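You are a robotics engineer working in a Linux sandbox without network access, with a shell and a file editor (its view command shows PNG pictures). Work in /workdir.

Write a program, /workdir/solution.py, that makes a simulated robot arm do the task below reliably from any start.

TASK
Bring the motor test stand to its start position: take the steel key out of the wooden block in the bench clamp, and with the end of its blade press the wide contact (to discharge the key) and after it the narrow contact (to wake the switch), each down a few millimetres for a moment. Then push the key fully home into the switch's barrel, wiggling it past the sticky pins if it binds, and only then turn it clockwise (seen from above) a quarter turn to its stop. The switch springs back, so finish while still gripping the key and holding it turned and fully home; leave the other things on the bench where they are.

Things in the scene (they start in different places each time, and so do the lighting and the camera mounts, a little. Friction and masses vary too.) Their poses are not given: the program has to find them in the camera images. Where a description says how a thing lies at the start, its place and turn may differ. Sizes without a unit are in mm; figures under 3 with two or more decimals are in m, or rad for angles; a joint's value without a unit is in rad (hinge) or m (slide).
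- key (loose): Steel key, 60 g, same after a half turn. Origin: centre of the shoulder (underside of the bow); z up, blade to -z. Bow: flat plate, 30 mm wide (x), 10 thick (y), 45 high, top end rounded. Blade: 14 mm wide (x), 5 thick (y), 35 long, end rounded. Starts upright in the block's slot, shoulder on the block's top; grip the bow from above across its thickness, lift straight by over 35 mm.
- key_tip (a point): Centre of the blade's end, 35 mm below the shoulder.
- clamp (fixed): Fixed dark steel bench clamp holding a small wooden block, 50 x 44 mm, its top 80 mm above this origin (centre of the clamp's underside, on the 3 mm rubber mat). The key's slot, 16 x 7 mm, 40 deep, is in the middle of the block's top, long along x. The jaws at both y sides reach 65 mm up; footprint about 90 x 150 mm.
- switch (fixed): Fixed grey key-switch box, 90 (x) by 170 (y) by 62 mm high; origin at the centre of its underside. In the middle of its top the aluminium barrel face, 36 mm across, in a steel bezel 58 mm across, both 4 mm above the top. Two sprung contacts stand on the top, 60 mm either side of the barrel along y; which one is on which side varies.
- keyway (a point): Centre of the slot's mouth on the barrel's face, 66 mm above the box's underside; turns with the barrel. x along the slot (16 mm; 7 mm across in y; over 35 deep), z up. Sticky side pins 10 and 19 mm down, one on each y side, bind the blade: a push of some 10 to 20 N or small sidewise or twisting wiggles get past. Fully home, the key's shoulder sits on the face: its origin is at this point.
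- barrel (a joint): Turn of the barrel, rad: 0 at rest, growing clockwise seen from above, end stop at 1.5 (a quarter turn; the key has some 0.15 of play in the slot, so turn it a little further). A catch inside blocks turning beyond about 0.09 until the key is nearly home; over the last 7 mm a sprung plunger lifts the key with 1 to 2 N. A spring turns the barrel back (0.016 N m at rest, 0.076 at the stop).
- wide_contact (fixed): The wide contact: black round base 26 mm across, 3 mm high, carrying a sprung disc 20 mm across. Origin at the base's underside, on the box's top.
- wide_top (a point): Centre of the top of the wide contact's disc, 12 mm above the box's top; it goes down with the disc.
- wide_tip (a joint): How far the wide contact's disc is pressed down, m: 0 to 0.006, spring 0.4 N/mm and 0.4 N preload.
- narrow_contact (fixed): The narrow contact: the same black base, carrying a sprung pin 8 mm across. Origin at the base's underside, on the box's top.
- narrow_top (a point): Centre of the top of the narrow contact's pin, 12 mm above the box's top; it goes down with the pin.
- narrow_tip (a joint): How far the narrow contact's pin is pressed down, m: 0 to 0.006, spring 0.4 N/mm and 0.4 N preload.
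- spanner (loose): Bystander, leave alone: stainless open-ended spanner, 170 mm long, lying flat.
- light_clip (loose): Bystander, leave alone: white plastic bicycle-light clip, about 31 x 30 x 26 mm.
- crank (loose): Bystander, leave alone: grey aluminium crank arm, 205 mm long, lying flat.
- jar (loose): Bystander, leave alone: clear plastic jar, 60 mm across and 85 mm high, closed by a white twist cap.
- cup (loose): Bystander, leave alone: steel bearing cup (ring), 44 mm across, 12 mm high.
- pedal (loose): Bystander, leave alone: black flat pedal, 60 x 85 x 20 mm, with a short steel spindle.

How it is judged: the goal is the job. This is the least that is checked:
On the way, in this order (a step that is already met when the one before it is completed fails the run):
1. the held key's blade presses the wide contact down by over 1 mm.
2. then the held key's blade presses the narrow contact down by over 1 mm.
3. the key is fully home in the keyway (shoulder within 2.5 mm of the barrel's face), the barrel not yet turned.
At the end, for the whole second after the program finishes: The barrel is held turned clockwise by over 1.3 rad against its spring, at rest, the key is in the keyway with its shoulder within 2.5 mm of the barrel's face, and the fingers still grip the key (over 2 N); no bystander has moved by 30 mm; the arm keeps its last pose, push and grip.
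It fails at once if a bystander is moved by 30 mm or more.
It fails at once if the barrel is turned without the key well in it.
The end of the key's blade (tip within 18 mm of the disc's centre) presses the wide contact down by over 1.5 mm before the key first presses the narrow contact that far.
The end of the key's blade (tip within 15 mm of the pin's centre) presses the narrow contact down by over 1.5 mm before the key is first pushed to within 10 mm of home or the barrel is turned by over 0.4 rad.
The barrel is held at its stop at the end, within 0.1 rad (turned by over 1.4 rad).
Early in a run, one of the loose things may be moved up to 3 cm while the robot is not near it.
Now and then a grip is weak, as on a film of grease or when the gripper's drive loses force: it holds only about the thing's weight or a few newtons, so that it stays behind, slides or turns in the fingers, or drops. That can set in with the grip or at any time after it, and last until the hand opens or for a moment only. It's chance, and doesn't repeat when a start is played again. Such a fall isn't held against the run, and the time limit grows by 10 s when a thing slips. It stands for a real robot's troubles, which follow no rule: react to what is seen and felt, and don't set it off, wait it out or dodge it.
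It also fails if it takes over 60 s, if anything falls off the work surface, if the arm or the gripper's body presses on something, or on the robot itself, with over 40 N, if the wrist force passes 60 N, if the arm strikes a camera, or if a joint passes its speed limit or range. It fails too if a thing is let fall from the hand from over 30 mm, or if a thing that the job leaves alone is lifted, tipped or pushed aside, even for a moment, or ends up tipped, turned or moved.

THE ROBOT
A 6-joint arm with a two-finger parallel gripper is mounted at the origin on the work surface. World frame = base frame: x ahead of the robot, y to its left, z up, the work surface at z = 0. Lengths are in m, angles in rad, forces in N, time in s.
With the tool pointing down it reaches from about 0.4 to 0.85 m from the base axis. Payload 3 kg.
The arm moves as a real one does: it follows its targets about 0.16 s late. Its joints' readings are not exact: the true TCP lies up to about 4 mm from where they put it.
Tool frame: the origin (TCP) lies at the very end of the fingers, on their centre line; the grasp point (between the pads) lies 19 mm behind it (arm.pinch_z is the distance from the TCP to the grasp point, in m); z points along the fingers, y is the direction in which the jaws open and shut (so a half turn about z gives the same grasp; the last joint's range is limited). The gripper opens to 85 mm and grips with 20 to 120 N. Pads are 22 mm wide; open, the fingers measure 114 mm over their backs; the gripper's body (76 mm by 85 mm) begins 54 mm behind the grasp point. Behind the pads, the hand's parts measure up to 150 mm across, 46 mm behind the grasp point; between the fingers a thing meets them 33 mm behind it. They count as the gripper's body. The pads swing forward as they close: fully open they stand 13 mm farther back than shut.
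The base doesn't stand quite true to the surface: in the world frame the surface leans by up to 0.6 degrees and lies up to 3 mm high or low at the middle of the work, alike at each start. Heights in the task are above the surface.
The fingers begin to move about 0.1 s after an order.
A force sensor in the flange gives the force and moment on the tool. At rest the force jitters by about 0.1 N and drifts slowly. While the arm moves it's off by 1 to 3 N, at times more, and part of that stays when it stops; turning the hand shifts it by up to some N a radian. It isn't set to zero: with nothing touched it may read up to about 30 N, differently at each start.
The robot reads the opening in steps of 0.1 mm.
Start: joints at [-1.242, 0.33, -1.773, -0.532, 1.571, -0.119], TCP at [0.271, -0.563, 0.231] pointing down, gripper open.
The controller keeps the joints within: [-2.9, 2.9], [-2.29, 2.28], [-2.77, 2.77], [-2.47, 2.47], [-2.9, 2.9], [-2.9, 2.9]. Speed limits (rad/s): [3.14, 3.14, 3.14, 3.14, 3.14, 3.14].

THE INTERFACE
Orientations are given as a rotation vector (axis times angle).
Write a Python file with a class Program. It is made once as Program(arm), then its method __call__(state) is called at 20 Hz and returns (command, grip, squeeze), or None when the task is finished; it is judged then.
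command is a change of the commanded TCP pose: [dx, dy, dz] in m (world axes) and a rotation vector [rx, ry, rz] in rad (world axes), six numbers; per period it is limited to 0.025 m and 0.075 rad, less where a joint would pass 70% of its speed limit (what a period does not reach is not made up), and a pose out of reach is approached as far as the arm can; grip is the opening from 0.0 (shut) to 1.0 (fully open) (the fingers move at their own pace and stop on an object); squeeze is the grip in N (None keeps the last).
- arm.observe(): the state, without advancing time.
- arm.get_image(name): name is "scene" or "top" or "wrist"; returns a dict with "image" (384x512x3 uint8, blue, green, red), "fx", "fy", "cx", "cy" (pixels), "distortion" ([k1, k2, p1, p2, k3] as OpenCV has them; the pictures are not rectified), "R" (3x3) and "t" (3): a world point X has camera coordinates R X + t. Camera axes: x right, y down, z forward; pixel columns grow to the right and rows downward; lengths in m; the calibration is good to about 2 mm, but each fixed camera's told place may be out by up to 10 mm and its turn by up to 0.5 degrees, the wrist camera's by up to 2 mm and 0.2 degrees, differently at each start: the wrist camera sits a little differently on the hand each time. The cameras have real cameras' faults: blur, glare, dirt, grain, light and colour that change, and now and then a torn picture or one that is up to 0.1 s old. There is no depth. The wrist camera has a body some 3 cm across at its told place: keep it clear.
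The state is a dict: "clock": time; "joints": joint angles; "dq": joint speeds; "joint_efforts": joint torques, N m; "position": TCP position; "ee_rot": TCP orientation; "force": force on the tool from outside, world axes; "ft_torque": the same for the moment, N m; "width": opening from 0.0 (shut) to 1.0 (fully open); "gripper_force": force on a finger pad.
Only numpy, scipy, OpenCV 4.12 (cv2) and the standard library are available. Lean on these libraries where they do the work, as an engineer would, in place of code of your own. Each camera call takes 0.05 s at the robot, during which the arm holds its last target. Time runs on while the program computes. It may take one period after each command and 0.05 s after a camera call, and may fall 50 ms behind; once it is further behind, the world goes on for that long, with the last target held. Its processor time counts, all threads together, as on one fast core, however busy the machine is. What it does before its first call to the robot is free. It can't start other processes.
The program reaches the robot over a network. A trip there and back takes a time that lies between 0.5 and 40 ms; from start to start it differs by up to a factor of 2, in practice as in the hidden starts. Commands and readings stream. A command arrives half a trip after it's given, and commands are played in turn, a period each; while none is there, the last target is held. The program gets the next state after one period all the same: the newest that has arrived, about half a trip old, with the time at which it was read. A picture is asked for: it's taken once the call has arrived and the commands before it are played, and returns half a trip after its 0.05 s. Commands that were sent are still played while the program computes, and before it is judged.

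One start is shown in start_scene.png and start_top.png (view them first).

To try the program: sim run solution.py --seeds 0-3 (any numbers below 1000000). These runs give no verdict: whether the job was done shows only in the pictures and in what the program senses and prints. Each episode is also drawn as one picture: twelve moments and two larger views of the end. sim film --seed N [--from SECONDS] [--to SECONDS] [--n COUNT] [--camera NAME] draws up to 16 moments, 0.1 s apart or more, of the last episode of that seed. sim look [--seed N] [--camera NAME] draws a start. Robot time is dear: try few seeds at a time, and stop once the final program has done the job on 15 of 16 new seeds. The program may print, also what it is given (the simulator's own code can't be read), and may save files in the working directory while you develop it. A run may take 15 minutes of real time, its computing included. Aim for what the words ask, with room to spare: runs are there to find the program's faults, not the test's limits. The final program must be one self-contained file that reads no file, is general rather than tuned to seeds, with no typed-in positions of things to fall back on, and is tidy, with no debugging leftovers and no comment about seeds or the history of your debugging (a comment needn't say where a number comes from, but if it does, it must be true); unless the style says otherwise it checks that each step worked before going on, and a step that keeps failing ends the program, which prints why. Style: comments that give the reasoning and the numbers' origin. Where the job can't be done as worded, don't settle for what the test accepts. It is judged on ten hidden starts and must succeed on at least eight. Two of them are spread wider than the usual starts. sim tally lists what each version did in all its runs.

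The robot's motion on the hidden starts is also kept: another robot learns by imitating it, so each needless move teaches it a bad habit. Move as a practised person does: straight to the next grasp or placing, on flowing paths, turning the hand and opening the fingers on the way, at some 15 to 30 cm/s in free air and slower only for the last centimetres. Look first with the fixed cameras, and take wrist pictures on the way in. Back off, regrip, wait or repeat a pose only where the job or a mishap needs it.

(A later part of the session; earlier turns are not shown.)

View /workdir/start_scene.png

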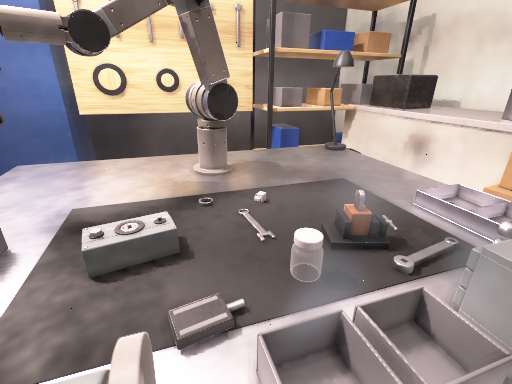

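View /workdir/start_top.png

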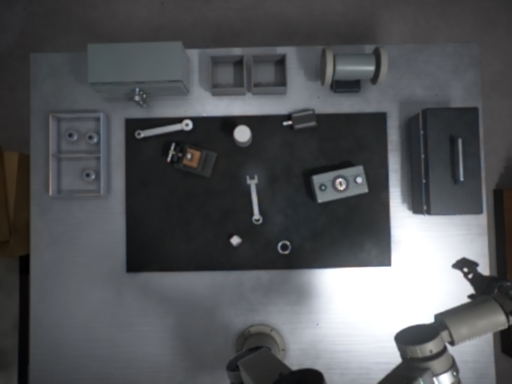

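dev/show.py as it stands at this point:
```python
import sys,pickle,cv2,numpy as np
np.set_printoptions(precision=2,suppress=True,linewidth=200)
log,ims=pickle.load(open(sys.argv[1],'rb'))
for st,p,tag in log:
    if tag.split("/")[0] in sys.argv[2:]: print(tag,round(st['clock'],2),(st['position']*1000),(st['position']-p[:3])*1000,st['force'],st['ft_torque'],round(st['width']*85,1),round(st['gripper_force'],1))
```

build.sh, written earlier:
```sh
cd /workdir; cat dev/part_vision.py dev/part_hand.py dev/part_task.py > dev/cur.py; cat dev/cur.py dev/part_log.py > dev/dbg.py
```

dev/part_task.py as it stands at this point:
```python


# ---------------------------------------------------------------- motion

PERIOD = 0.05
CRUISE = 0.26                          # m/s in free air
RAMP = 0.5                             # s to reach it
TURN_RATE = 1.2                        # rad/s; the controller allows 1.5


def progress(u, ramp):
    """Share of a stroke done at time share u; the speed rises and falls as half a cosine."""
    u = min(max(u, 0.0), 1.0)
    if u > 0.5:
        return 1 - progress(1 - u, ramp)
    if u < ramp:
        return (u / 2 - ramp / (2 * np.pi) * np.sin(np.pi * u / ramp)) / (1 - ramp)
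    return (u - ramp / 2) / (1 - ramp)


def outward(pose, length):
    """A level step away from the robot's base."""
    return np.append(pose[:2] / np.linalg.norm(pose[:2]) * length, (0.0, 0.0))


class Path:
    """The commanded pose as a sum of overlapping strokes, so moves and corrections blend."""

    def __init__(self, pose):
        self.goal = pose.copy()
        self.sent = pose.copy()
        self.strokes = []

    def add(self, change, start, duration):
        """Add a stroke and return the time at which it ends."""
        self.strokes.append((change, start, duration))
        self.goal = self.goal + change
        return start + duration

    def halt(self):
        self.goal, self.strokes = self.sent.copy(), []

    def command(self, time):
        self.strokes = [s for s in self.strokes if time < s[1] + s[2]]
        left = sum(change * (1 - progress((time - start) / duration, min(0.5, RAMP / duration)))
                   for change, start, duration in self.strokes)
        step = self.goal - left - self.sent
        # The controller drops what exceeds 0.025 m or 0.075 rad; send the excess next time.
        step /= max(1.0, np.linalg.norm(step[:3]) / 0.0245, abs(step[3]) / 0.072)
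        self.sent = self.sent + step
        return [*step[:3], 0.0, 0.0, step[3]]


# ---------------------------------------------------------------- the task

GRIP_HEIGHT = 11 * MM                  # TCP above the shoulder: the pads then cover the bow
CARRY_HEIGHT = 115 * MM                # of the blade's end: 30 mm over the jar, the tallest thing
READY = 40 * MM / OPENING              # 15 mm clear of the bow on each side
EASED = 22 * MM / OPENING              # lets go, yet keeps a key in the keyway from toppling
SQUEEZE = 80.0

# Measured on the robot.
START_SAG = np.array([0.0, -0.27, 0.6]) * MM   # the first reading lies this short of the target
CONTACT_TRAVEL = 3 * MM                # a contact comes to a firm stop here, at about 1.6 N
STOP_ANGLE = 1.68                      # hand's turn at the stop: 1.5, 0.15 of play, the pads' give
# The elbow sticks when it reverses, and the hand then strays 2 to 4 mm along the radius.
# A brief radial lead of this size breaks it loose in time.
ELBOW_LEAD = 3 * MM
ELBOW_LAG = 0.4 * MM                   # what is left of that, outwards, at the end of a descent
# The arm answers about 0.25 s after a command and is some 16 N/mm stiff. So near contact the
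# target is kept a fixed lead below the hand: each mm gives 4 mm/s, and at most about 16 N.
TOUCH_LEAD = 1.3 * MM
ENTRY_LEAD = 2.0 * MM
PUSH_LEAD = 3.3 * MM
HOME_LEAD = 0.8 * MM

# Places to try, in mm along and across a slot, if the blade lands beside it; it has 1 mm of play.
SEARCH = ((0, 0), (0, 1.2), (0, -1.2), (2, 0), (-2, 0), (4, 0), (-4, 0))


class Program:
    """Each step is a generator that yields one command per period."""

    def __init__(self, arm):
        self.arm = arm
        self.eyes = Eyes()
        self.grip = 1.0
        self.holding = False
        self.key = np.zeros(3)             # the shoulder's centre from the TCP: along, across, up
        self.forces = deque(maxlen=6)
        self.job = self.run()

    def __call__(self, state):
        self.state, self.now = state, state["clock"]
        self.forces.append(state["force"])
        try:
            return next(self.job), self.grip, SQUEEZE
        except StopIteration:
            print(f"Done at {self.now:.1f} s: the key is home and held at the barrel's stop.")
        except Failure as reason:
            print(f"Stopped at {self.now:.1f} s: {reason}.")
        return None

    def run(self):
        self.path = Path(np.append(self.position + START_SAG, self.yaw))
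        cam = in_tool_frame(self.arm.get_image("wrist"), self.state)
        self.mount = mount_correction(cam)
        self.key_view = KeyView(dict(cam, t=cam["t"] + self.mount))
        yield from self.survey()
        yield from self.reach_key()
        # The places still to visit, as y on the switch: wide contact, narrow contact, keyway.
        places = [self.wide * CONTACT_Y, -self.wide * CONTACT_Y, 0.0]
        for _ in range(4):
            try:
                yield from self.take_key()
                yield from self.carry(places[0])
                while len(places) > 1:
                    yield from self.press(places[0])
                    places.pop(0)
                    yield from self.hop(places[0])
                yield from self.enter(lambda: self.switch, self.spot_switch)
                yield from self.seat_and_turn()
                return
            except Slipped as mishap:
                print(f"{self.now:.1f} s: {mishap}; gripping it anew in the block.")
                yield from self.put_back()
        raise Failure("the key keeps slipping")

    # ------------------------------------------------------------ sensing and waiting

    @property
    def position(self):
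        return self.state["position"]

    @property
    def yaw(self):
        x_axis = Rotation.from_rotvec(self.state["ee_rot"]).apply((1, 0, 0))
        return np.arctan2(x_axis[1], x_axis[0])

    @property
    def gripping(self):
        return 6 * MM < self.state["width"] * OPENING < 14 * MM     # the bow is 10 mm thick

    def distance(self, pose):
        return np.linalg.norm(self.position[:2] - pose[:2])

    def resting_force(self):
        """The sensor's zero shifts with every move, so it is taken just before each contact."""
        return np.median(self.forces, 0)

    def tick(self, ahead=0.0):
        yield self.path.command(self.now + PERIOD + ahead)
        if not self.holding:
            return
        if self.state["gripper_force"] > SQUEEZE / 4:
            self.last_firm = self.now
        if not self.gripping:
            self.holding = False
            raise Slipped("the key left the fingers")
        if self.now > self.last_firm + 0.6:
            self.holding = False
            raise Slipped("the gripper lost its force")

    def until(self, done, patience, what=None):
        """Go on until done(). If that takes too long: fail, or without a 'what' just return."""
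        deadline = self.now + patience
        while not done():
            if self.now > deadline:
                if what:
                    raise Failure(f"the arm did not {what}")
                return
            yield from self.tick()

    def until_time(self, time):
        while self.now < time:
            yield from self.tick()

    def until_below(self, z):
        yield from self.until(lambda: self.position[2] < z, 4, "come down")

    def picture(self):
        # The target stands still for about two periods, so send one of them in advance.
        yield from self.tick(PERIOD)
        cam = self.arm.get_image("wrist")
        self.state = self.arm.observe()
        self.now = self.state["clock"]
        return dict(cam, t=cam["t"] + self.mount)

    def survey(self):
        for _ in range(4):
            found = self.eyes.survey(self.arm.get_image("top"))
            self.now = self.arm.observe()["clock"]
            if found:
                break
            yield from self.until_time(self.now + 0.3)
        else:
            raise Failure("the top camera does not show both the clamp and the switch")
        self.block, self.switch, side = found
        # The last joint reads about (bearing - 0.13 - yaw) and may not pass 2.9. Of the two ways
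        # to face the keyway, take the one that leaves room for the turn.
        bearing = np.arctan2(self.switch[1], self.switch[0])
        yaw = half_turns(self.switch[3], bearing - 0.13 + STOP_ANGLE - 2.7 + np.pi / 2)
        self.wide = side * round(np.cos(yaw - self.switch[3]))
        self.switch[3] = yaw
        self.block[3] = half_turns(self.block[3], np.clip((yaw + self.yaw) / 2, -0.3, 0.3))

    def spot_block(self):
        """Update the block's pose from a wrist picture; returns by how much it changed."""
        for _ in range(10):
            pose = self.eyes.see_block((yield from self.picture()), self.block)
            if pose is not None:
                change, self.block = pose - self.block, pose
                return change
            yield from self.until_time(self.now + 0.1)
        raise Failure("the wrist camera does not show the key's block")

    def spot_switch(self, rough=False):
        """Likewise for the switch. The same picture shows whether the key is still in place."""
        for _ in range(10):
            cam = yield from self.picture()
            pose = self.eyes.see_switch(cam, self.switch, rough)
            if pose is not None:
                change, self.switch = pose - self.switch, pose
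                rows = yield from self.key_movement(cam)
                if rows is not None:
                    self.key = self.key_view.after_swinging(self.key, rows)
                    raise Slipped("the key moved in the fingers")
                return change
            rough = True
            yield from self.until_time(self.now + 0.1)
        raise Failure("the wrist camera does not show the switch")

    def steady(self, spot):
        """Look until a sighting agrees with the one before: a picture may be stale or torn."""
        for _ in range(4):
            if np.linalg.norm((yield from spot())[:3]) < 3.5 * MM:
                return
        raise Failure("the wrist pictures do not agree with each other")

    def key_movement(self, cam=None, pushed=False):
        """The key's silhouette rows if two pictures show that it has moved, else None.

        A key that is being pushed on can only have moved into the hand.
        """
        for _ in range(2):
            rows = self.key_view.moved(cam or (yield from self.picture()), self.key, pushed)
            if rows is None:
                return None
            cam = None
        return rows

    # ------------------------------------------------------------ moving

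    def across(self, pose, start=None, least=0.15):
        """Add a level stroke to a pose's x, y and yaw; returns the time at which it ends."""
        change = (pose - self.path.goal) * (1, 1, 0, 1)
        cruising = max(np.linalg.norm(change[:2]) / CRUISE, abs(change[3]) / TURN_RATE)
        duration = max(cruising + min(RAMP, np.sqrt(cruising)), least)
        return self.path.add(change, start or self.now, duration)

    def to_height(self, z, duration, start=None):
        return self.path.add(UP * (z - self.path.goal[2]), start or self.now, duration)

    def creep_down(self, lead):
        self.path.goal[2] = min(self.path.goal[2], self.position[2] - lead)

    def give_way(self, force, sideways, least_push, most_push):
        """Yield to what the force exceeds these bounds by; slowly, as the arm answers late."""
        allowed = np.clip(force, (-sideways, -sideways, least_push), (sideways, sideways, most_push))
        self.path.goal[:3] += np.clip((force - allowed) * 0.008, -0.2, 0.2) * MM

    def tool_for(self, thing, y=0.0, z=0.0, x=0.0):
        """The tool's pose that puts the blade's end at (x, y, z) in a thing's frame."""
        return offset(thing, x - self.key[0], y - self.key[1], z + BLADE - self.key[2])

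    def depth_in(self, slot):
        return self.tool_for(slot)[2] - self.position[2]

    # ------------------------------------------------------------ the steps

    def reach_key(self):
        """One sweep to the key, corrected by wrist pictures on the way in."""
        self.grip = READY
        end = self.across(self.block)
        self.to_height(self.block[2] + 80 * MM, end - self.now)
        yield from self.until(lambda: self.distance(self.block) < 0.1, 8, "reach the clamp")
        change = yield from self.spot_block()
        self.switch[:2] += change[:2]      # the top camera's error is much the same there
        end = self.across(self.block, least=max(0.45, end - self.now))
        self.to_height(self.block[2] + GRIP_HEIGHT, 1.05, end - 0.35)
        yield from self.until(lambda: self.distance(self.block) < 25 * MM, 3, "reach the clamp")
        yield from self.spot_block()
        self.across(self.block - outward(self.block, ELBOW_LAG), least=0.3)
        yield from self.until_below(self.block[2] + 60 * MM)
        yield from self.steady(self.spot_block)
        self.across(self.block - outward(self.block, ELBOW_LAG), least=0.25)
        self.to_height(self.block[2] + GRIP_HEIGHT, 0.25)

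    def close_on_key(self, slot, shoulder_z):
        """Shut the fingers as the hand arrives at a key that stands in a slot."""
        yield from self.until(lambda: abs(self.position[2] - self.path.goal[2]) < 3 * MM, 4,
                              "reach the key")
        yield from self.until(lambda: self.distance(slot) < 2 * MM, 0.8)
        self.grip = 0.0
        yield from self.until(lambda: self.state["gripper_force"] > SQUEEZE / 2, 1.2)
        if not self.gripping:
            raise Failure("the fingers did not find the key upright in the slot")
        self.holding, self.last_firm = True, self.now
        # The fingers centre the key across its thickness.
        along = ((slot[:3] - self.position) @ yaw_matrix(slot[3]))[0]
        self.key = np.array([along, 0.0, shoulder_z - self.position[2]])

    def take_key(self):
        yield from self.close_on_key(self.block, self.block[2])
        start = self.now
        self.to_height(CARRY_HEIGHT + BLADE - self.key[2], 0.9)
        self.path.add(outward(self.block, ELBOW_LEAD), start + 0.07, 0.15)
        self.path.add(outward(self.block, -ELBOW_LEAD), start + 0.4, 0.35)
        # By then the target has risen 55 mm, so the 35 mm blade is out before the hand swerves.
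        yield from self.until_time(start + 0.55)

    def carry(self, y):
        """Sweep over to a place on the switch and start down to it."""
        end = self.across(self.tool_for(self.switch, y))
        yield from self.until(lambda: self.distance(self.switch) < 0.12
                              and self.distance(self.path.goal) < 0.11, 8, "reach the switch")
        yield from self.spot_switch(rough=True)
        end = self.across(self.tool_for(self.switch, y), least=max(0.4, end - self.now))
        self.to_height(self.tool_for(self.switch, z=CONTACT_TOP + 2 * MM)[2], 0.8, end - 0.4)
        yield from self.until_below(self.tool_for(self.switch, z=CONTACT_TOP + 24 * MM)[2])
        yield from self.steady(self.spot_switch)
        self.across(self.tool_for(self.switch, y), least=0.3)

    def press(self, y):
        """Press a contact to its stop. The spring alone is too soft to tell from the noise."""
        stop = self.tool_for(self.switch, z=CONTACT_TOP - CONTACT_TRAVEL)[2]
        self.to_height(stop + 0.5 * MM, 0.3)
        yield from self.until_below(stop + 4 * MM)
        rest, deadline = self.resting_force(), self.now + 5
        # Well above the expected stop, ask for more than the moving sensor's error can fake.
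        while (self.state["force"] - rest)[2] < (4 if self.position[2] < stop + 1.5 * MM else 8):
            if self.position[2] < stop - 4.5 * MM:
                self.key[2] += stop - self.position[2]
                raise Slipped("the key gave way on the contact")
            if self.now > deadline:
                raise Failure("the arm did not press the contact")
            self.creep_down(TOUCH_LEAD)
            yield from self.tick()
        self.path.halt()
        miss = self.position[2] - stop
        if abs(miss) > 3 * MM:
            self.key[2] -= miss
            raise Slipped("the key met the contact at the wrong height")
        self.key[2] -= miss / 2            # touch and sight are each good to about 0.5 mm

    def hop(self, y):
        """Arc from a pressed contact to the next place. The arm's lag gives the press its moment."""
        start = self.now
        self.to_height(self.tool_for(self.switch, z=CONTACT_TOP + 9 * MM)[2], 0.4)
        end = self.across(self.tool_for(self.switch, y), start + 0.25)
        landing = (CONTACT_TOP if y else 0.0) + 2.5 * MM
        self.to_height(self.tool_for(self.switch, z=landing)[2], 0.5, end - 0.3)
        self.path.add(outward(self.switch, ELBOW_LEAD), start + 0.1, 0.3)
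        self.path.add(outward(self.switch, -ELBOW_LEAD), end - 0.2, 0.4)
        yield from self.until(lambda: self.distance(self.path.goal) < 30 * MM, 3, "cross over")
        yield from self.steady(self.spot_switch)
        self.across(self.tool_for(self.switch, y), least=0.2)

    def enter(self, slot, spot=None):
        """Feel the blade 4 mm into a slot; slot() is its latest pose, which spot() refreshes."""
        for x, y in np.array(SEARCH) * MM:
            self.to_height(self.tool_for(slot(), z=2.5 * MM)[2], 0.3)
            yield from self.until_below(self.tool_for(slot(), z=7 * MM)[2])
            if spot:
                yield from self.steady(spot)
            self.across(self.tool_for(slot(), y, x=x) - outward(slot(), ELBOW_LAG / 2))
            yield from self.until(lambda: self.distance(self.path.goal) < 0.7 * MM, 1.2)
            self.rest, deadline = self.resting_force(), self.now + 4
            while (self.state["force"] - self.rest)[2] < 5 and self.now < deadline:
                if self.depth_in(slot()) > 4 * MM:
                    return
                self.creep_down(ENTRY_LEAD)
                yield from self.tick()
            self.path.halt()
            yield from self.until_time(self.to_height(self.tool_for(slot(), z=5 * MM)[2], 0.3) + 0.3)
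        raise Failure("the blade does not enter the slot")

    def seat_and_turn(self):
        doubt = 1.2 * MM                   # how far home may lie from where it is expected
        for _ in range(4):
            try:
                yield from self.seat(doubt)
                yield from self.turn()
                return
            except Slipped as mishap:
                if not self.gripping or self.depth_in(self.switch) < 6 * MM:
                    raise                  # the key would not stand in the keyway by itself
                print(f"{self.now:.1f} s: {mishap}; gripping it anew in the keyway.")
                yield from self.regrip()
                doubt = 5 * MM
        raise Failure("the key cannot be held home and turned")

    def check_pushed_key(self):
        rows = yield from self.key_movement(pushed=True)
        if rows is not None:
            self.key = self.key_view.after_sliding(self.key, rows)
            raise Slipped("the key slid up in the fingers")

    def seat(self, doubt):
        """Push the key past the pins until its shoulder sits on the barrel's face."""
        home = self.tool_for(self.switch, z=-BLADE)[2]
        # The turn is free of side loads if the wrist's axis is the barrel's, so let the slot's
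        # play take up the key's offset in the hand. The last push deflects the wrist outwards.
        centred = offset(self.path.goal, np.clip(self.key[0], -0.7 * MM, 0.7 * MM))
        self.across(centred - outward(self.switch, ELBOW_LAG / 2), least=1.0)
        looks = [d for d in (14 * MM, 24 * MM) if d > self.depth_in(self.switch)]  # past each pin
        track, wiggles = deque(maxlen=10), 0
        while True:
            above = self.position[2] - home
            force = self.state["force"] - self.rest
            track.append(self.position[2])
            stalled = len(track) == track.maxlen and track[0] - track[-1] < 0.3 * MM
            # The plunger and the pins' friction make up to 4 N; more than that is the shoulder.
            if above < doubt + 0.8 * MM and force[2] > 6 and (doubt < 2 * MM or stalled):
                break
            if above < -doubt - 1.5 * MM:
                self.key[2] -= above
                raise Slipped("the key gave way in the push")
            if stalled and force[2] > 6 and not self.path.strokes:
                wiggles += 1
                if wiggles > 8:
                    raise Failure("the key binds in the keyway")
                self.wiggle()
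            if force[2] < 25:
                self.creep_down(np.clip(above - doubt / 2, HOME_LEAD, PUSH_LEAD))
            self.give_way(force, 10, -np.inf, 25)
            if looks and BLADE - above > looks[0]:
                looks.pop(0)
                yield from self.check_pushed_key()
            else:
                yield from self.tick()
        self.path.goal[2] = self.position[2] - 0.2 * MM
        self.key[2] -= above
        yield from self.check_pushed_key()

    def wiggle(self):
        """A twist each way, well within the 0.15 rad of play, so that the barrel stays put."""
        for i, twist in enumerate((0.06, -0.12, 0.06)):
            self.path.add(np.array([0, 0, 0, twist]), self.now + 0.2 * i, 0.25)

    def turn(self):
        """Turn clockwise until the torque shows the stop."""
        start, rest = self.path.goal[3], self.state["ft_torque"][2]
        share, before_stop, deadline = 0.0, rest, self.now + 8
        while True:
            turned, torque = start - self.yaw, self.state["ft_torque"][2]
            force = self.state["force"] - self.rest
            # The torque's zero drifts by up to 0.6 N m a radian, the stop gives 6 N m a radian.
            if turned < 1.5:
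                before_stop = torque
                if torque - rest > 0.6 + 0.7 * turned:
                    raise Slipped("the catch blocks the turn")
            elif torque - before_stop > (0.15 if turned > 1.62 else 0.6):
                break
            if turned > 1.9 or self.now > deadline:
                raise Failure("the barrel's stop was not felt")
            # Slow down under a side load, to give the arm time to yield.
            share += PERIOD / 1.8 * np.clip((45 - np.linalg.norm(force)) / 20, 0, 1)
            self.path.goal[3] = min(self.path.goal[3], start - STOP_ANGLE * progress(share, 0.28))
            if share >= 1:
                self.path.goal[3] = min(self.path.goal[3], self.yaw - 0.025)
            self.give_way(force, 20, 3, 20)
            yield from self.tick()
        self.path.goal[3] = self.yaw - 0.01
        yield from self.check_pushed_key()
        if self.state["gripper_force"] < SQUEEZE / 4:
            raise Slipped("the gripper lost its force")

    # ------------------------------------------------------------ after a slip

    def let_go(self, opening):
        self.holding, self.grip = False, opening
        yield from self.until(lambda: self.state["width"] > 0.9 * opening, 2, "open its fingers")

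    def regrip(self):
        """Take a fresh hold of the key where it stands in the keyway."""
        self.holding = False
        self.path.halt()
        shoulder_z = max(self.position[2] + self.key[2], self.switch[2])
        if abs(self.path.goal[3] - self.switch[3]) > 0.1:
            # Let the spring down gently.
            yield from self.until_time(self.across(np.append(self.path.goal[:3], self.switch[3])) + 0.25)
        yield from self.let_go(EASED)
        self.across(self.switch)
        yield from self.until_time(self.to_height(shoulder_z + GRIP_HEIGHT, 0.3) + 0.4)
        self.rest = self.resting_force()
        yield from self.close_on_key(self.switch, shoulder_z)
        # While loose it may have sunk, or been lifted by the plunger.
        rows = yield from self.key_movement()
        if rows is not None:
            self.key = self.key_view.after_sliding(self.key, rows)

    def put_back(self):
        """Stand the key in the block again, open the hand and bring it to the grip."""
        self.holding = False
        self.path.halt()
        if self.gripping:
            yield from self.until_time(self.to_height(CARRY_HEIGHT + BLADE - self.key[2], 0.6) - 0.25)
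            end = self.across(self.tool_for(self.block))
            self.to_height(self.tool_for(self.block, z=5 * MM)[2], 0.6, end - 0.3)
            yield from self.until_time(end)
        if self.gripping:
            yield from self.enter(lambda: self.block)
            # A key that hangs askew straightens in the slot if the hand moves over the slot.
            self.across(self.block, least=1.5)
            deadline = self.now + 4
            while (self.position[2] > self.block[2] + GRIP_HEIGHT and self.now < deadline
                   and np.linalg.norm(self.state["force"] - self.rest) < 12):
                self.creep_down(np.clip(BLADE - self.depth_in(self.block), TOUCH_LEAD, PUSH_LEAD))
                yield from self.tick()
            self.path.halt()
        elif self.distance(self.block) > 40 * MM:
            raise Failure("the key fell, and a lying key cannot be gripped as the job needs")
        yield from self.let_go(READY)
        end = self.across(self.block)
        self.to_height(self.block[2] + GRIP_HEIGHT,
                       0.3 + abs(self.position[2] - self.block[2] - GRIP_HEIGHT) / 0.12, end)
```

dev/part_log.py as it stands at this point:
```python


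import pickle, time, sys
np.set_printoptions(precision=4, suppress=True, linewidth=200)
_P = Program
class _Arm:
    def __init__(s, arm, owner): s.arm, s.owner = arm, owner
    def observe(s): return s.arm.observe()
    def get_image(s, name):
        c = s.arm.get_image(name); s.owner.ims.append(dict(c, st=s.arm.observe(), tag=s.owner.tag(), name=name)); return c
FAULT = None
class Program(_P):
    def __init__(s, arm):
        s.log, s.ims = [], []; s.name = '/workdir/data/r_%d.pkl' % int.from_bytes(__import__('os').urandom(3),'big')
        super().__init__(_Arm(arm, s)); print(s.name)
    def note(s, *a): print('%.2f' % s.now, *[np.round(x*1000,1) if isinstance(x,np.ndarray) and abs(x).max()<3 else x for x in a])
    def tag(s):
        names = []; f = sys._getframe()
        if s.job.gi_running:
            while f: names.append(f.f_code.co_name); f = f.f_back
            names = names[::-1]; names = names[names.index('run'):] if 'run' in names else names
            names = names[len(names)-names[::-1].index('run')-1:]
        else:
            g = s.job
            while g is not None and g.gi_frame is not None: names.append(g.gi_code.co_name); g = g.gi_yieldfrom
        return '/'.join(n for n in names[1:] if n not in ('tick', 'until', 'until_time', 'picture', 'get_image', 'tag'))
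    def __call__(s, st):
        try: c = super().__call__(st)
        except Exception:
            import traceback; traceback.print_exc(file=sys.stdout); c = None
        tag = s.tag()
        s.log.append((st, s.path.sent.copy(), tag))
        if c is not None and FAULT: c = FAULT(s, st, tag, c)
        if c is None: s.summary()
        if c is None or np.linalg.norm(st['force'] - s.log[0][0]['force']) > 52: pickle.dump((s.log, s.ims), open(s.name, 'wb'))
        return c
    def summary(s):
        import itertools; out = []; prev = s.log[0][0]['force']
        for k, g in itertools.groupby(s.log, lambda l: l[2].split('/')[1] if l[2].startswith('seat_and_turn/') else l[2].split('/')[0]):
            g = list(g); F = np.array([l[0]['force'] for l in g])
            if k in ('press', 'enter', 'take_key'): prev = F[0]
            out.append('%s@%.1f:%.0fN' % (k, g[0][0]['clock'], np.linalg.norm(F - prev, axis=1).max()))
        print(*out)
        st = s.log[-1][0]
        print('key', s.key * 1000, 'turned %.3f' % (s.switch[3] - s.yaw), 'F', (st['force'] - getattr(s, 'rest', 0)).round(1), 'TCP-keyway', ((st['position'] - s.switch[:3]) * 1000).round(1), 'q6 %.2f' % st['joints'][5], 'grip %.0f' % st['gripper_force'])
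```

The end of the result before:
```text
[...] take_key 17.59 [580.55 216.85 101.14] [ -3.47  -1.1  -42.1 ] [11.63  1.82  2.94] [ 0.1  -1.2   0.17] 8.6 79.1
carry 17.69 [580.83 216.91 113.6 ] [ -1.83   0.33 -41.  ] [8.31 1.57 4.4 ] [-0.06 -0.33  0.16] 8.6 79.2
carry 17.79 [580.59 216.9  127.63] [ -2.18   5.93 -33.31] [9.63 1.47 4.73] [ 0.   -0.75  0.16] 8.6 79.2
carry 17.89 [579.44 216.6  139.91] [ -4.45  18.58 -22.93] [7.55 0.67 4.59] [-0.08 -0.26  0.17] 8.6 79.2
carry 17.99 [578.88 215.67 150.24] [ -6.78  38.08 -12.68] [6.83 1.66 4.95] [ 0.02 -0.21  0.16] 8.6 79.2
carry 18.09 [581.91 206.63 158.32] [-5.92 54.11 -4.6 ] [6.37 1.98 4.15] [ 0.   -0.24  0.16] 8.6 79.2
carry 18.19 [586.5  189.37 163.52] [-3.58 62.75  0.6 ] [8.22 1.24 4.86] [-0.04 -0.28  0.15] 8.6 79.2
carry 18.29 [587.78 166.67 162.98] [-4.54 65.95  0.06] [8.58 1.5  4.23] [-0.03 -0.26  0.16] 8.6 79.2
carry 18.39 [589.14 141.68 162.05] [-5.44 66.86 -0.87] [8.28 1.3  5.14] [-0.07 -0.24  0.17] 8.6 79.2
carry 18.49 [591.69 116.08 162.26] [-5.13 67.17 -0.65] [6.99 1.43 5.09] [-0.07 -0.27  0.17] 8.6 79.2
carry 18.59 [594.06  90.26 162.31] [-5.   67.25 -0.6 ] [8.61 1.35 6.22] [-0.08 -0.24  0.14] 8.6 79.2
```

```bash
cd /workdir; cp dev/part_task.py dev/part_task_v7.py; python3 - <<'E'
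p='dev/part_task.py'; s=open(p).read()
def rep(a,b,n=1):
    global s
    assert s.count(a)==n,(a,s.count(a)); s=s.replace(a,b)
rep('''SQUEEZE = 80.0
''','''SQUEEZE = 80.0
SURE = 1.2 * MM                        # how well the key's height in the hand is known,
UNSURE = 5 * MM                        # and how well after the grip has been loose
''')
rep('HOME_LEAD = 0.8 * MM','HOME_LEAD = 1.0 * MM')
rep('''        self.forces = deque(maxlen=6)
''','''        self.doubt = SURE
        self.forces = deque(maxlen=6)
''')
rep('''    def distance(self, pose):''','''    @property
    def firm(self):
        return self.state["gripper_force"] > SQUEEZE / 4

    def distance(self, pose):''')
rep('''        if self.state["gripper_force"] > SQUEEZE / 4:
            self.last_firm = self.now
        if not self.gripping:
            self.holding = False
            raise Slipped("the key left the fingers")
        if self.now > self.last_firm + 0.6:
            self.holding = False
            raise''','''        if self.firm:
            self.last_firm = self.now
        else:
            self.doubt = UNSURE
        if not self.gripping:
            raise Slipped("the key left the fingers")
        if self.now > self.last_firm + 0.5:
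            raise''')
rep('''                    self.key = self.key_view.after_swinging(self.key, rows)
                    raise Slipped("the key moved in the fingers")
                return change''','''                    self.follow_key(self.key_view.after_swinging(self.key, rows))
                return change''')
rep('''    # ------------------------------------------------------------ moving
''','''    def follow_key(self, key):
        """Note the key's new place. It will do if upright, with over half the bow in the pads."""
        self.key, self.doubt = key, UNSURE
        if abs(key[0]) > 2.5 * MM or not -21 * MM < key[2] < -5 * MM:
            raise Slipped("the key moved in the fingers")
        print(f"{self.now:.1f} s: the key slid a little in the fingers; allowing for that.")

    # ------------------------------------------------------------ moving
''')
rep('''        self.key = np.array([along, 0.0, shoulder_z - self.position[2]])
''','''        self.key, self.doubt = np.array([along, 0.0, shoulder_z - self.position[2]]), SURE
''')
rep('''        yield from self.until_time(start + 0.55)
''','''        yield from self.until_time(start + 0.55)
        if not self.firm:
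            raise Slipped("the gripper lost its force in the lift")
''')
rep('''        self.to_height(stop + 0.5 * MM, 0.3)
        yield from self.until_below(stop + 4 * MM)
''','''        self.to_height(stop + self.doubt - 0.7 * MM, 0.3)
        yield from self.until_below(self.path.goal[2] + 3.5 * MM)
''')
rep('''        if abs(miss) > 3 * MM:
            self.key[2] -= miss
            raise Slipped("the key met the contact at the wrong height")
        self.key[2] -= miss / 2            # touch and sight are each good to about 0.5 mm
''','''        # Touch and sight are each good to about 0.5 mm; a larger miss is the key's own sliding.
        self.key[2] -= miss - np.clip(miss / 2, -0.5 * MM, 0.5 * MM)
        self.doubt = SURE
''')
rep('''            self.across(self.tool_for(slot(), y, x=x) - outward''','''                self.to_height(self.tool_for(slot(), z=2.5 * MM)[2], 0.3)
            self.across(self.tool_for(slot(), y, x=x) - outward''')
rep('''        doubt = 1.2 * MM                   # how far home may lie from where it is expected
''','')
rep('self.seat(doubt)','self.seat()')
rep('if not self.gripping or self.depth_in(self.switch) < 6 * MM','if self.depth_in(self.switch) < 6 * MM')
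rep('''                doubt = 5 * MM
''','')
rep('def seat(self, doubt)','def seat(self)')
rep('''            # The plunger and the pins' friction make up to 4 N; more than that is the shoulder.
            if above < doubt + 0.8 * MM and force[2] > 6 and (doubt < 2 * MM or stalled):
                break
            if above < -doubt - 1.5 * MM:''','''            # The last pin is met 16 mm from home. Past it, the plunger and the pins' friction
            # make about 4 N, so twice that is the shoulder.
            if force[2] > 8 and above < (8 * MM if stalled else 2 * MM):
                break
            if above < -self.doubt - 1.5 * MM:''')
rep('np.clip(above - doubt / 2, HOME','np.clip(above - self.doubt / 2, HOME')
rep('''            if turned > 1.9 or''','''            if self.depth_in(self.switch) > BLADE + 2.5 * MM:
                raise Slipped("the key gave way in the turn")
            if turned > 1.9 or''')
rep('''        if self.state["gripper_force"] < SQUEEZE / 4:
''','''        if not self.firm:
''')
rep('''        # While loose it may have sunk, or been lifted by the plunger.
''','''        # While loose it may have sunk, or been lifted by the plunger.
        self.doubt = UNSURE
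''')
rep('''            end = self.across(self.tool_for(self.block))
            self.to_height(self.tool_for(self.block, z=5 * MM)[2], 0.6, end - 0.3)
            yield from self.until_time(end)
        if self.gripping:
''','''            yield from self.until_time(self.across(self.tool_for(self.block)) - 0.1)
        if self.gripping:
            rows = yield from self.key_movement()
            if rows is not None:
                self.key = self.key_view.after_swinging(self.key, rows)
            self.across(self.tool_for(self.block), least=0.3)
            yield from self.until_time(self.to_height(self.tool_for(self.block, z=8 * MM)[2], 0.5))
''')
rep('''        self.to_height(self.block[2] + GRIP_HEIGHT,
                       0.3 + abs(self.position[2] - self.block[2] - GRIP_HEIGHT) / 0.12, end)
''','''        drop = self.position[2] - self.block[2] - GRIP_HEIGHT
        yield from self.until_time(self.to_height(self.block[2] + GRIP_HEIGHT,
                                                  0.3 + abs(drop) / 0.12, max(end - 0.2, self.now)))
''')
open(p,'w').write(s)
E
sh dev/build.sh
cat > dev/mkfault.py <<'E'
"""mkfault.py name tagprefix delay duration(0 = until opened) width_mm spoof"""
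import sys
name,tag,delay,dur,width,spoof=sys.argv[1:7]
open(f'/workdir/dev/f_{name}.py','w').write(open('/workdir/dev/dbg.py').read()+f'''
_F=dict(t0=None,over=False,on=False)
def FAULT(s,st,tag,c):
    if _F['t0'] is None and tag.startswith({tag!r}) and s.holding: _F['t0']=st['clock']+{delay}
    _F['on']=False
    if _F['t0'] is None or _F['over'] or st['clock']<_F['t0']: return c
    if c[1]>0.1 or ({dur} and st['clock']>_F['t0']+{dur}): _F['over']=True; return c
    _F['on']=True
    return c[0],{width}/85,c[2]
if {spoof}:
    _P.firm=property(lambda s: _F['on'] or s.state['gripper_force']>20 or (_F['over'] and s.holding))
''')
E
python3 dev/mkfault.py a seat_and_turn/seat 0.0 0 9.8 0; sim run dev/f_a.py --seeds 18 | grep -v drawn
```

```text
seed 18: stopped at 60.00 s: out of time (60.0 s)
  peaks (forces smoothed over 0.04 s; joint_speed as a share of its limit): {'wrist_N': 17.05, 'joint_speed': 0.43}
  printed:
    /workdir/data/r_2581964.pkl
    14.1 s: the gripper lost its force; gripping it anew in the keyway.
1 run
```

```bash
cd /workdir; ls -la data/r_2581964.pkl; sim film --seed 18 --from 13 --to 24 --n 12 --camera wrist; sed -i "s/if c is None or np.linalg.norm/if c is None or (st['clock'] > 45 and len(s.log) % 100 == 0) or np.linalg.norm/" dev/part_log.py
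```

```text
picture: /workdir/pics/part_1_18.png
ls: cannot access 'data/r_2581964.pkl': No such file or directory
```

View /workdir/pics/part_1_18.png

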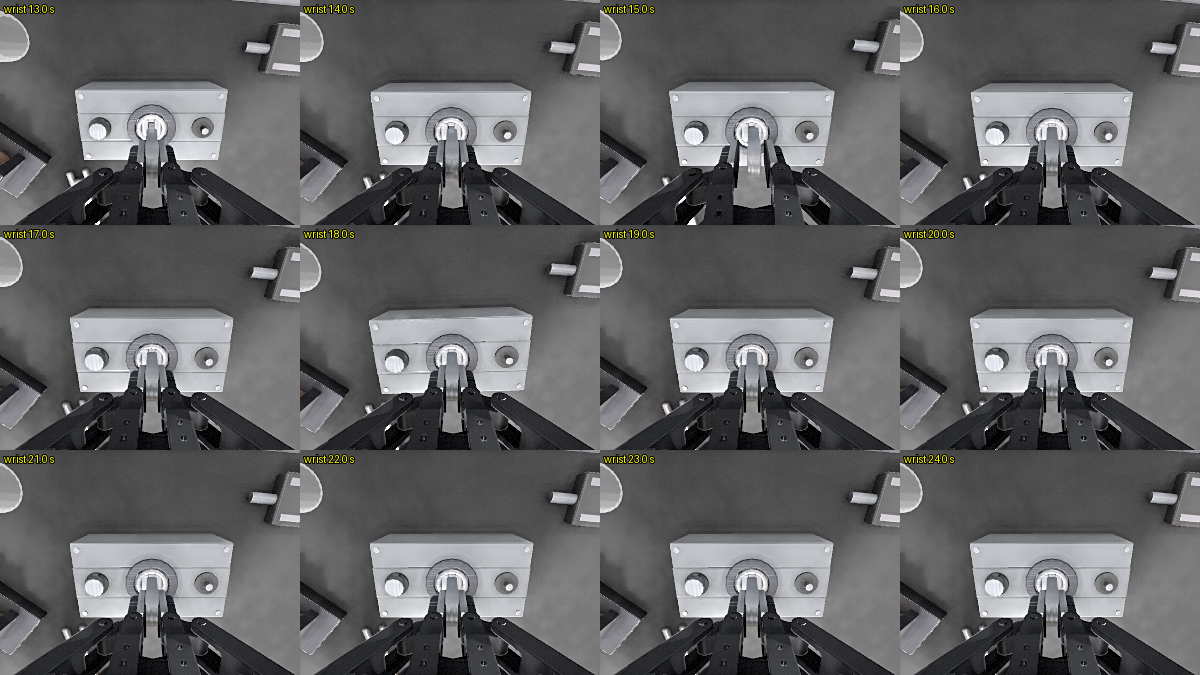

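```bash
cd /workdir; python3 - <<'E'
p='dev/part_task.py'; s=open(p).read()
def rep(a,b,n=1):
    global s
    assert s.count(a)==n,(a,s.count(a)); s=s.replace(a,b)
rep('track, wiggles = deque(maxlen=10), 0','track, deadline = deque(maxlen=8), self.now + 12')
rep('''            if stalled and force[2] > 6 and not self.path.strokes:
                wiggles += 1
                if wiggles > 8:
                    raise Failure("the key binds in the keyway")
                self.wiggle()
            if force[2] < 25:
                self.creep_down(np.clip(above - self.doubt / 2, HOME_LEAD, PUSH_LEAD))
''','''            if self.now > deadline:
                raise Failure("the key binds in the keyway")
            if stalled and force[2] > 8 and not self.path.strokes:
                self.wiggle()
            if force[2] < 25:
                self.creep_down(np.clip(above - self.doubt / 2, HOME_LEAD, PUSH_LEAD))
                if stalled:                # the joints' friction can swallow a small lead
                    self.path.goal[2] -= 0.05 * MM
''')
open(p,'w').write(s)
E
sh dev/build.sh; python3 dev/mkfault.py a seat_and_turn/seat 0.0 0 9.8 0; sim run dev/f_a.py --seeds 18 | grep -v drawn | tee /tmp/o; python3 dev/show.py $(grep -o '/workdir/data/r_[0-9]*.pkl' /tmp/o) seat_and_turn | awk 'NR%2==0' | cut -c14-200 | head -90
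```

```text
seed 18: ran (24.3 s)
  peaks (forces smoothed over 0.04 s; joint_speed as a share of its limit): {'wrist_N': 20.84, 'joint_speed': 0.43}
  printed:
    /workdir/data/r_1437369.pkl
    14.1 s: the gripper lost its force; gripping it anew in the keyway.
    16.2 s: the gripper lost its force; gripping it anew in the keyway.
    Done at 23.0 s: the key is home and held at the barrel's stop.
    reach_key@0.0:2N take_key@4.4:8N carry@5.8:3N press@7.6:4N hop@8.6:10N press@9.7:4N hop@10.9:12N enter@11.8:2N seat@13.4:7N regrip@14.1:8N seat@15.5:5N regrip@16.2:4N seat@17.6:10N turn@20.2:20N @22.9:21N
    key [ -0.5167   0.     -11.1712] turned 1.722 F [20.9  6.1  2.6] TCP-keyway [-0.2  0.4 11.2] q6 1.41 grip 81
1 run
/seat 13.42 [655.58 -75.48 106.66] [0.01 0.01 3.3 ] [ -4.69 -10.62   0.1 ] [0.01 0.03 0.37] 8.9 79.2
/seat 13.52 [655.63 -75.48 105.67] [0.07 0.   3.3 ] [ -4.31 -10.47   0.83] [0.02 0.05 0.36] 9.3 49.7
/seat 13.62 [655.58 -75.45 104.1 ] [0.04 0.03 3.3 ] [ -4.35 -10.61   0.38] [0.01 0.04 0.37] 9.8 8.5
/seat 13.72 [655.61 -75.48 102.83] [0.08 0.   3.3 ] [ -4.75 -11.49   1.51] [-0.26  0.04  0.37] 9.8 8.7
/seat 13.82 [655.85 -75.92 101.87] [ 0.36 -0.45  3.3 ] [ -4.29 -14.28   2.5 ] [-0.75 -0.02  0.34] 9.8 8.8
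/seat 13.92 [655.88 -75.93 100.65] [ 0.43 -0.46  3.3 ] [ -3.02 -15.34   2.91] [-1.26 -0.14  0.33] 9.8 10.3
/seat 14.02 [655.63 -75.89  99.21] [ 0.2  -0.42  3.3 ] [ -3.29 -16.2    1.3 ] [-1.31 -0.1   0.35] 9.8 10.5
/regrip/let_go 14.12 [655.49 -75.82  97.87] [ 0.06 -0.36  1.96] [ -3.53 -16.55   1.07] [-1.31 -0.08  0.34] 9.8 10.7
/regrip/let_go 14.22 [655.47 -75.75  96.65] [ 0.04 -0.28  0.74] [-3.53 -9.93  1.13] [ 0.09 -0.01  0.34] 10.3 0.2
/regrip 14.32 [655.25 -75.56  95.83] [-0.26 -0.09 -0.16] [ -4.12 -10.92   1.02] [-0.01  0.04  0.34] 21.8 0.0
/regrip 14.42 [655.31 -75.56  95.77] [-0.49 -0.05 -1.52] [ -3.86 -10.62   0.81] [0.   0.02 0.34] 22.0 0.0
/regrip 14.52 [655.33 -75.55  95.79] [-0.47 -0.04 -2.79] [ -3.83 -10.61   0.78] [-0.    0.02  0.35] 22.0 0.0
/regrip 14.62 [655.32 -75.59  95.76] [-0.48 -0.08 -2.9 ] [ -3.88 -10.72   0.78] [-0.01  0.03  0.35] 22.0 0.0
/regrip 14.72 [655.32 -75.57  95.76] [-0.48 -0.06 -2.9 ] [ -3.99 -10.7    0.81] [0.   0.04 0.35] 22.0 0.0
/regrip 14.82 [655.08 -75.54  95.51] [-0.72 -0.03 -3.16] [ -4.17 -10.66   0.63] [0.01 0.03 0.36] 22.0 0.0
/regrip 14.92 [654.42 -75.36  94.82] [-1.39  0.15 -3.84] [ -4.01 -10.84   0.75] [0.01 0.03 0.34] 22.0 0.0
/regrip 15.02 [654.31 -75.33  95.27] [-1.5   0.18 -3.39] [ -4.96 -10.52   0.81] [-0.    0.03  0.37] 22.0 0.0
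/regrip/close_on_key 15.12 [654.47 -75.38  96.25] [-1.34  0.13 -2.41] [ -4.38 -10.49   1.25] [0.   0.03 0.37] 22.0 0.0
/regrip/close_on_key 15.22 [654.57 -74.92  96.77] [-1.23  0.59 -1.89] [ -4.31 -10.55   0.23] [-0.02  0.02  0.36] 21.5 0.0
/regrip/key_movement 15.32 [654.61 -74.87  97.1 ] [-1.19  0.64 -1.56] [ -3.65 -14.55  -0.73] [-0.85 -0.05  0.34] 8.7 81.5
/seat 15.52 [655.56 -75.01  98.05] [-0.24  0.5   3.23] [ -4.73 -11.92  -0.35] [-0.37  0.11  0.35] 8.7 80.8
/seat 15.71 [655.79 -75.07  98.31] [-0.02  0.44  3.49] [ -4.25 -14.04   0.18] [-0.87  0.03  0.36] 9.7 17.3
/seat 15.81 [655.82 -75.07  98.32] [-0.03  0.44  3.5 ] [ -4.32 -13.09   0.17] [-0.65 -0.03  0.34] 9.9 6.8
/seat 15.91 [655.79 -75.1   98.29] [-0.12  0.39  3.47] [ -4.45 -12.93   0.17] [-0.63 -0.03  0.36] 9.9 6.7
/seat 16.01 [656.51 -75.24  98.54] [0.51 0.24 3.82] [ -4.02 -12.11   0.89] [-0.42  0.01  0.36] 9.9 4.8
/seat 16.11 [656.46 -75.21  97.23] [0.36 0.25 3.3 ] [ -3.65 -11.9    0.65] [-0.46 -0.01  0.34] 9.9 5.0
/regrip/let_go 16.21 [656.45 -75.23  96.28] [0.3  0.22 2.83] [ -3.46 -12.2    1.65] [-0.49 -0.    0.34] 9.8 6.6
/regrip/let_go 16.31 [656.44 -75.23  95.18] [0.29 0.23 1.73] [ -4.02 -12.41   1.47] [-0.51 -0.02  0.34] 9.8 6.8
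/regrip/let_go 16.41 [656.41 -75.13  94.17] [0.26 0.33 0.73] [ -4.67 -10.71   0.51] [-0.01  0.02  0.37] 16.9 0.0
/regrip 16.51 [656.45 -75.15  93.86] [0.58 0.35 0.49] [ -4.52 -10.61   0.52] [-0.01  0.02  0.37] 22.0 0.0
/regrip 16.61 [656.47 -75.2   93.76] [0.67 0.31 0.64] [ -4.52 -10.73   0.28] [-0.02  0.01  0.36] 22.0 0.0
/regrip 16.71 [656.61 -75.2   93.9 ] [0.8  0.31 0.86] [ -4.21 -10.79   0.44] [-0.02  0.03  0.36] 22.0 0.0
/regrip 16.81 [656.79 -75.25  94.1 ] [0.99 0.26 1.06] [ -4.16 -10.78   0.27] [-0.02  0.02  0.35] 22.0 0.0
/regrip 16.91 [656.88 -75.26  94.18] [1.07 0.25 1.14] [ -4.28 -10.77   0.34] [-0.02  0.04  0.35] 22.0 0.0
/regrip 17.01 [656.92 -75.26  94.22] [1.12 0.25 1.18] [ -4.3  -10.67   0.58] [-0.01  0.03  0.35] 22.0 0.0
/regrip 17.11 [656.93 -75.26  94.24] [1.13 0.25 1.2 ] [ -4.07 -10.6    0.63] [-0.02  0.03  0.37] 22.0 0.0
/regrip/close_on_key 17.21 [656.93 -75.25  94.24] [1.13 0.26 1.2 ] [ -4.19 -10.69   0.65] [-0.02  0.03  0.35] 22.0 0.0
/regrip/close_on_key 17.31 [656.82 -75.23  93.76] [1.02 0.28 0.72] [ -4.52 -10.83   0.68] [-0.06  0.02  0.36] 21.5 0.0
/regrip/key_movement 17.41 [656.3  -75.19  93.17] [0.49 0.32 0.12] [ -3.7  -12.86   1.79] [-0.42 -0.07  0.35] 8.9 81.2
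/seat 17.6 [656.04 -75.12  92.89] [0.23 0.39 3.36] [ -4.1  -12.6    3.71] [-0.54 -0.01  0.36] 8.9 81.1
/seat 17.79 [655.88 -75.06  92.75] [0.09 0.45 3.3 ] [ -3.73 -12.38   3.61] [-0.45 -0.07  0.36] 8.9 81.1
/seat 17.89 [656.19 -75.12  91.58] [0.45 0.39 3.3 ] [ -3.09 -10.74   4.45] [-0.06 -0.13  0.35] 8.9 81.5
/seat 17.99 [655.74 -75.    89.65] [0.23 0.52 4.62] [ -3.49 -10.92   1.53] [-0.06 -0.07  0.35] 8.9 81.1
/seat 18.19 [655.57 -74.96  87.32] [0.19 0.57 3.3 ] [ -3.95 -11.75   1.13] [-0.22  0.04  0.37] 8.9 81.1
/seat 18.29 [655.61 -74.97  86.03] [0.37 0.55 3.14] [ -4.14 -11.72   2.24] [-0.15 -0.01  0.34] 8.9 81.1
/seat 18.39 [655.49 -74.97  84.59] [0.34 0.55 1.69] [ -3.71 -12.1    1.67] [-0.33 -0.04  0.35] 8.9 81.1
/seat 18.49 [655.36 -74.93  83.47] [0.26 0.6  1.  ] [ -3.45 -12.7    1.08] [-0.46 -0.07  0.33] 8.9 80.9
/seat 18.59 [655.31 -74.95  83.05] [0.22 0.58 1.  ] [ -3.89 -12.96   2.42] [-0.48 -0.    0.35] 8.9 81.1
/seat 18.69 [655.25 -74.93  82.64] [0.16 0.6  1.  ] [ -3.55 -13.27   1.22] [-0.49 -0.05  0.35] 8.9 81.0
/seat 18.79 [655.23 -74.93  82.26] [0.15 0.6  1.  ] [ -3.77 -13.01   2.21] [-0.49 -0.09  0.34] 8.9 81.1
/seat 18.89 [655.21 -74.91  81.84] [0.12 0.62 1.  ] [ -3.64 -12.75   2.52] [-0.52 -0.08  0.35] 8.9 81.1
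/seat 18.99 [655.2  -74.92  81.43] [0.11 0.61 1.  ] [ -3.62 -12.67   2.4 ] [-0.53 -0.05  0.33] 8.9 81.1
/seat 19.09 [655.17 -74.91  80.98] [0.08 0.62 1.  ] [ -3.34 -12.49   2.5 ] [-0.54 -0.07  0.34] 8.9 81.1
/seat 19.19 [655.11 -75.12  80.54] [0.02 0.41 1.  ] [-3.58 -8.51  2.65] [ 0.4  -0.08  0.34] 8.9 81.2
/seat 19.29 [655.12 -75.18  80.14] [0.03 0.36 1.  ] [-3.82 -9.14  2.68] [0.31 0.05 0.35] 8.9 81.1
/seat 19.39 [655.11 -75.18  79.67] [0.02 0.35 1.  ] [-3.46 -8.77  3.09] [ 0.47 -0.09  0.35] 8.9 81.2
/seat 19.49 [655.18 -75.27  79.34] [0.09 0.26 1.  ] [-3.9  -8.09  3.17] [0.61 0.02 0.36] 8.9 81.3
/seat 19.59 [655.17 -75.29  78.87] [0.08 0.25 1.  ] [-4.4  -7.68  1.95] [0.7  0.1  0.35] 8.9 81.1
/seat 19.69 [655.22 -75.32  78.52] [0.13 0.21 1.  ] [-4.61 -7.3   1.96] [0.81 0.13 0.36] 8.9 81.1
/seat 19.79 [655.3  -75.33  78.19] [0.21 0.2  1.  ] [-4.83 -6.58  2.09] [0.84 0.16 0.34] 8.9 81.1
/seat 19.89 [655.34 -75.38  77.85] [0.25 0.15 1.  ] [-4.96 -6.55  3.01] [0.96 0.19 0.33] 8.9 81.2
/seat 19.99 [655.02 -75.36  77.24] [-0.07  0.17  1.  ] [-2.87 -6.61  2.42] [ 0.81 -0.25  0.34] 8.9 81.1
/seat 20.09 [655.02 -75.44  76.9 ] [-0.07  0.09  1.  ] [-2.34 -6.41  3.13] [ 0.91 -0.24  0.35] 8.9 81.2
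/seat/check_pushed_key/key_movement 20.19 [655.21 -75.44  76.75] [0.12 0.1  0.2 ] [-6.67 -5.9   9.5 ] [1.05 0.54 0.35] 8.9 82.2
/turn 20.39 [655.41 -75.48  76.67] [0.32 0.06 0.13] [-4.93 -5.65 10.09] [1.13 0.16 0.34] 8.9 82.4
/turn 20.49 [655.47 -75.45  76.72] [0.38 0.08 0.17] [-4.81 -5.45 10.05] [1.13 0.15 0.35] 8.9 82.4
/turn 20.59 [655.43 -75.49  76.66] [0.34 0.04 0.11] [-4.88 -5.73  9.97] [1.14 0.15 0.34] 8.9 82.4
/turn 20.69 [655.45 -75.39  76.64] [0.36 0.14 0.1 ] [-4.55 -5.96  9.19] [ 0.94 -0.07  0.37] 8.9 82.3
/turn 20.79 [655.47 -75.41  76.69] [0.38 0.12 0.14] [-3.92 -5.75  9.35] [ 1.08 -0.11  0.37] 8.9 82.3
/turn 20.89 [655.45 -75.38  76.63] [0.36 0.15 0.08] [-4.98 -4.52  9.67] [ 1.18 -0.13  0.37] 8.9 82.2
/turn 20.99 [655.46 -75.36  76.66] [0.37 0.17 0.11] [-5.63 -4.75  8.23] [ 1.2  -0.23  0.35] 8.9 82.2
/turn 21.09 [655.43 -75.36  76.63] [0.34 0.17 0.08] [-2.83 -3.94  8.58] [ 1.15 -0.42  0.31] 8.9 82.1
/turn 21.19 [655.5  -75.34  76.69] [0.41 0.19 0.14] [-1.78 -3.89  7.87] [ 1.2  -0.65  0.29] 8.9 82.1
/turn 21.29 [655.49 -75.29  76.67] [0.4  0.24 0.12] [-1.58 -3.32  8.93] [ 1.1  -0.85  0.26] 8.9 82.0
/turn 21.39 [655.5  -75.29  76.68] [0.41 0.24 0.13] [-0.16 -3.98  7.56] [ 1.24 -1.14  0.23] 8.9 81.9
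/turn 21.49 [655.53 -75.19  76.69] [0.44 0.34 0.14] [ 1.18 -3.88  6.79] [ 0.99 -1.35  0.2 ] 8.9 81.8
/turn 21.59 [655.54 -75.18  76.69] [0.45 0.35 0.14] [ 3.01 -3.24  6.81] [ 1.11 -1.68  0.15] 8.9 81.7
/turn 21.69 [655.53 -75.18  76.68] [0.44 0.35 0.13] [ 3.99 -1.46  6.58] [ 1.17 -2.    0.14] 8.9 81.7
/turn 21.79 [655.56 -75.2   76.71] [0.47 0.33 0.17] [ 6.55 -2.38  5.63] [ 1.17 -2.33  0.05] 8.9 81.6
/turn 21.89 [655.6  -75.1   76.74] [0.51 0.43 0.19] [ 8.34 -3.02  5.19] [ 0.85 -2.61  0.05] 8.9 81.6
/turn 21.99 [655.6  -75.16  76.75] [0.51 0.37 0.2 ] [ 9.08 -3.03  5.33] [ 0.86 -2.9   0.01] 8.9 81.5
/turn 22.09 [655.58 -75.13  76.73] [0.49 0.4  0.18] [10.1  -2.83  5.73] [ 0.85 -3.09 -0.01] 8.9 81.5
/turn 22.19 [655.62 -75.13  76.75] [0.53 0.4  0.21] [11.13 -2.91  5.08] [ 0.81 -3.19 -0.01] 8.9 81.5
/turn 22.29 [655.6  -75.11  76.72] [0.51 0.42 0.17] [12.27 -3.68  4.9 ] [ 0.71 -3.45  0.01] 8.9 81.5
/turn 22.39 [655.62 -75.13  76.76] [0.53 0.4  0.21] [12.67 -3.38  4.61] [ 0.67 -3.56  0.05] 8.9 81.4
/turn 22.49 [655.62 -75.15  76.77] [0.53 0.38 0.22] [13.8  -3.94  4.43] [ 0.6  -3.69  0.09] 8.9 81.4
/turn 22.59 [655.63 -75.14  76.77] [0.54 0.39 0.22] [14.5  -4.21  3.9 ] [ 0.55 -3.82  0.12] 8.9 81.4
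/turn 22.69 [655.64 -75.1   76.78] [0.55 0.43 0.23] [15.21 -4.45  3.25] [ 0.49 -3.95  0.14] 8.9 81.4
/turn 22.79 [655.62 -75.12  76.75] [0.53 0.41 0.21] [15.97 -4.49  3.01] [ 0.42 -4.08  0.19] 8.9 81.4
```

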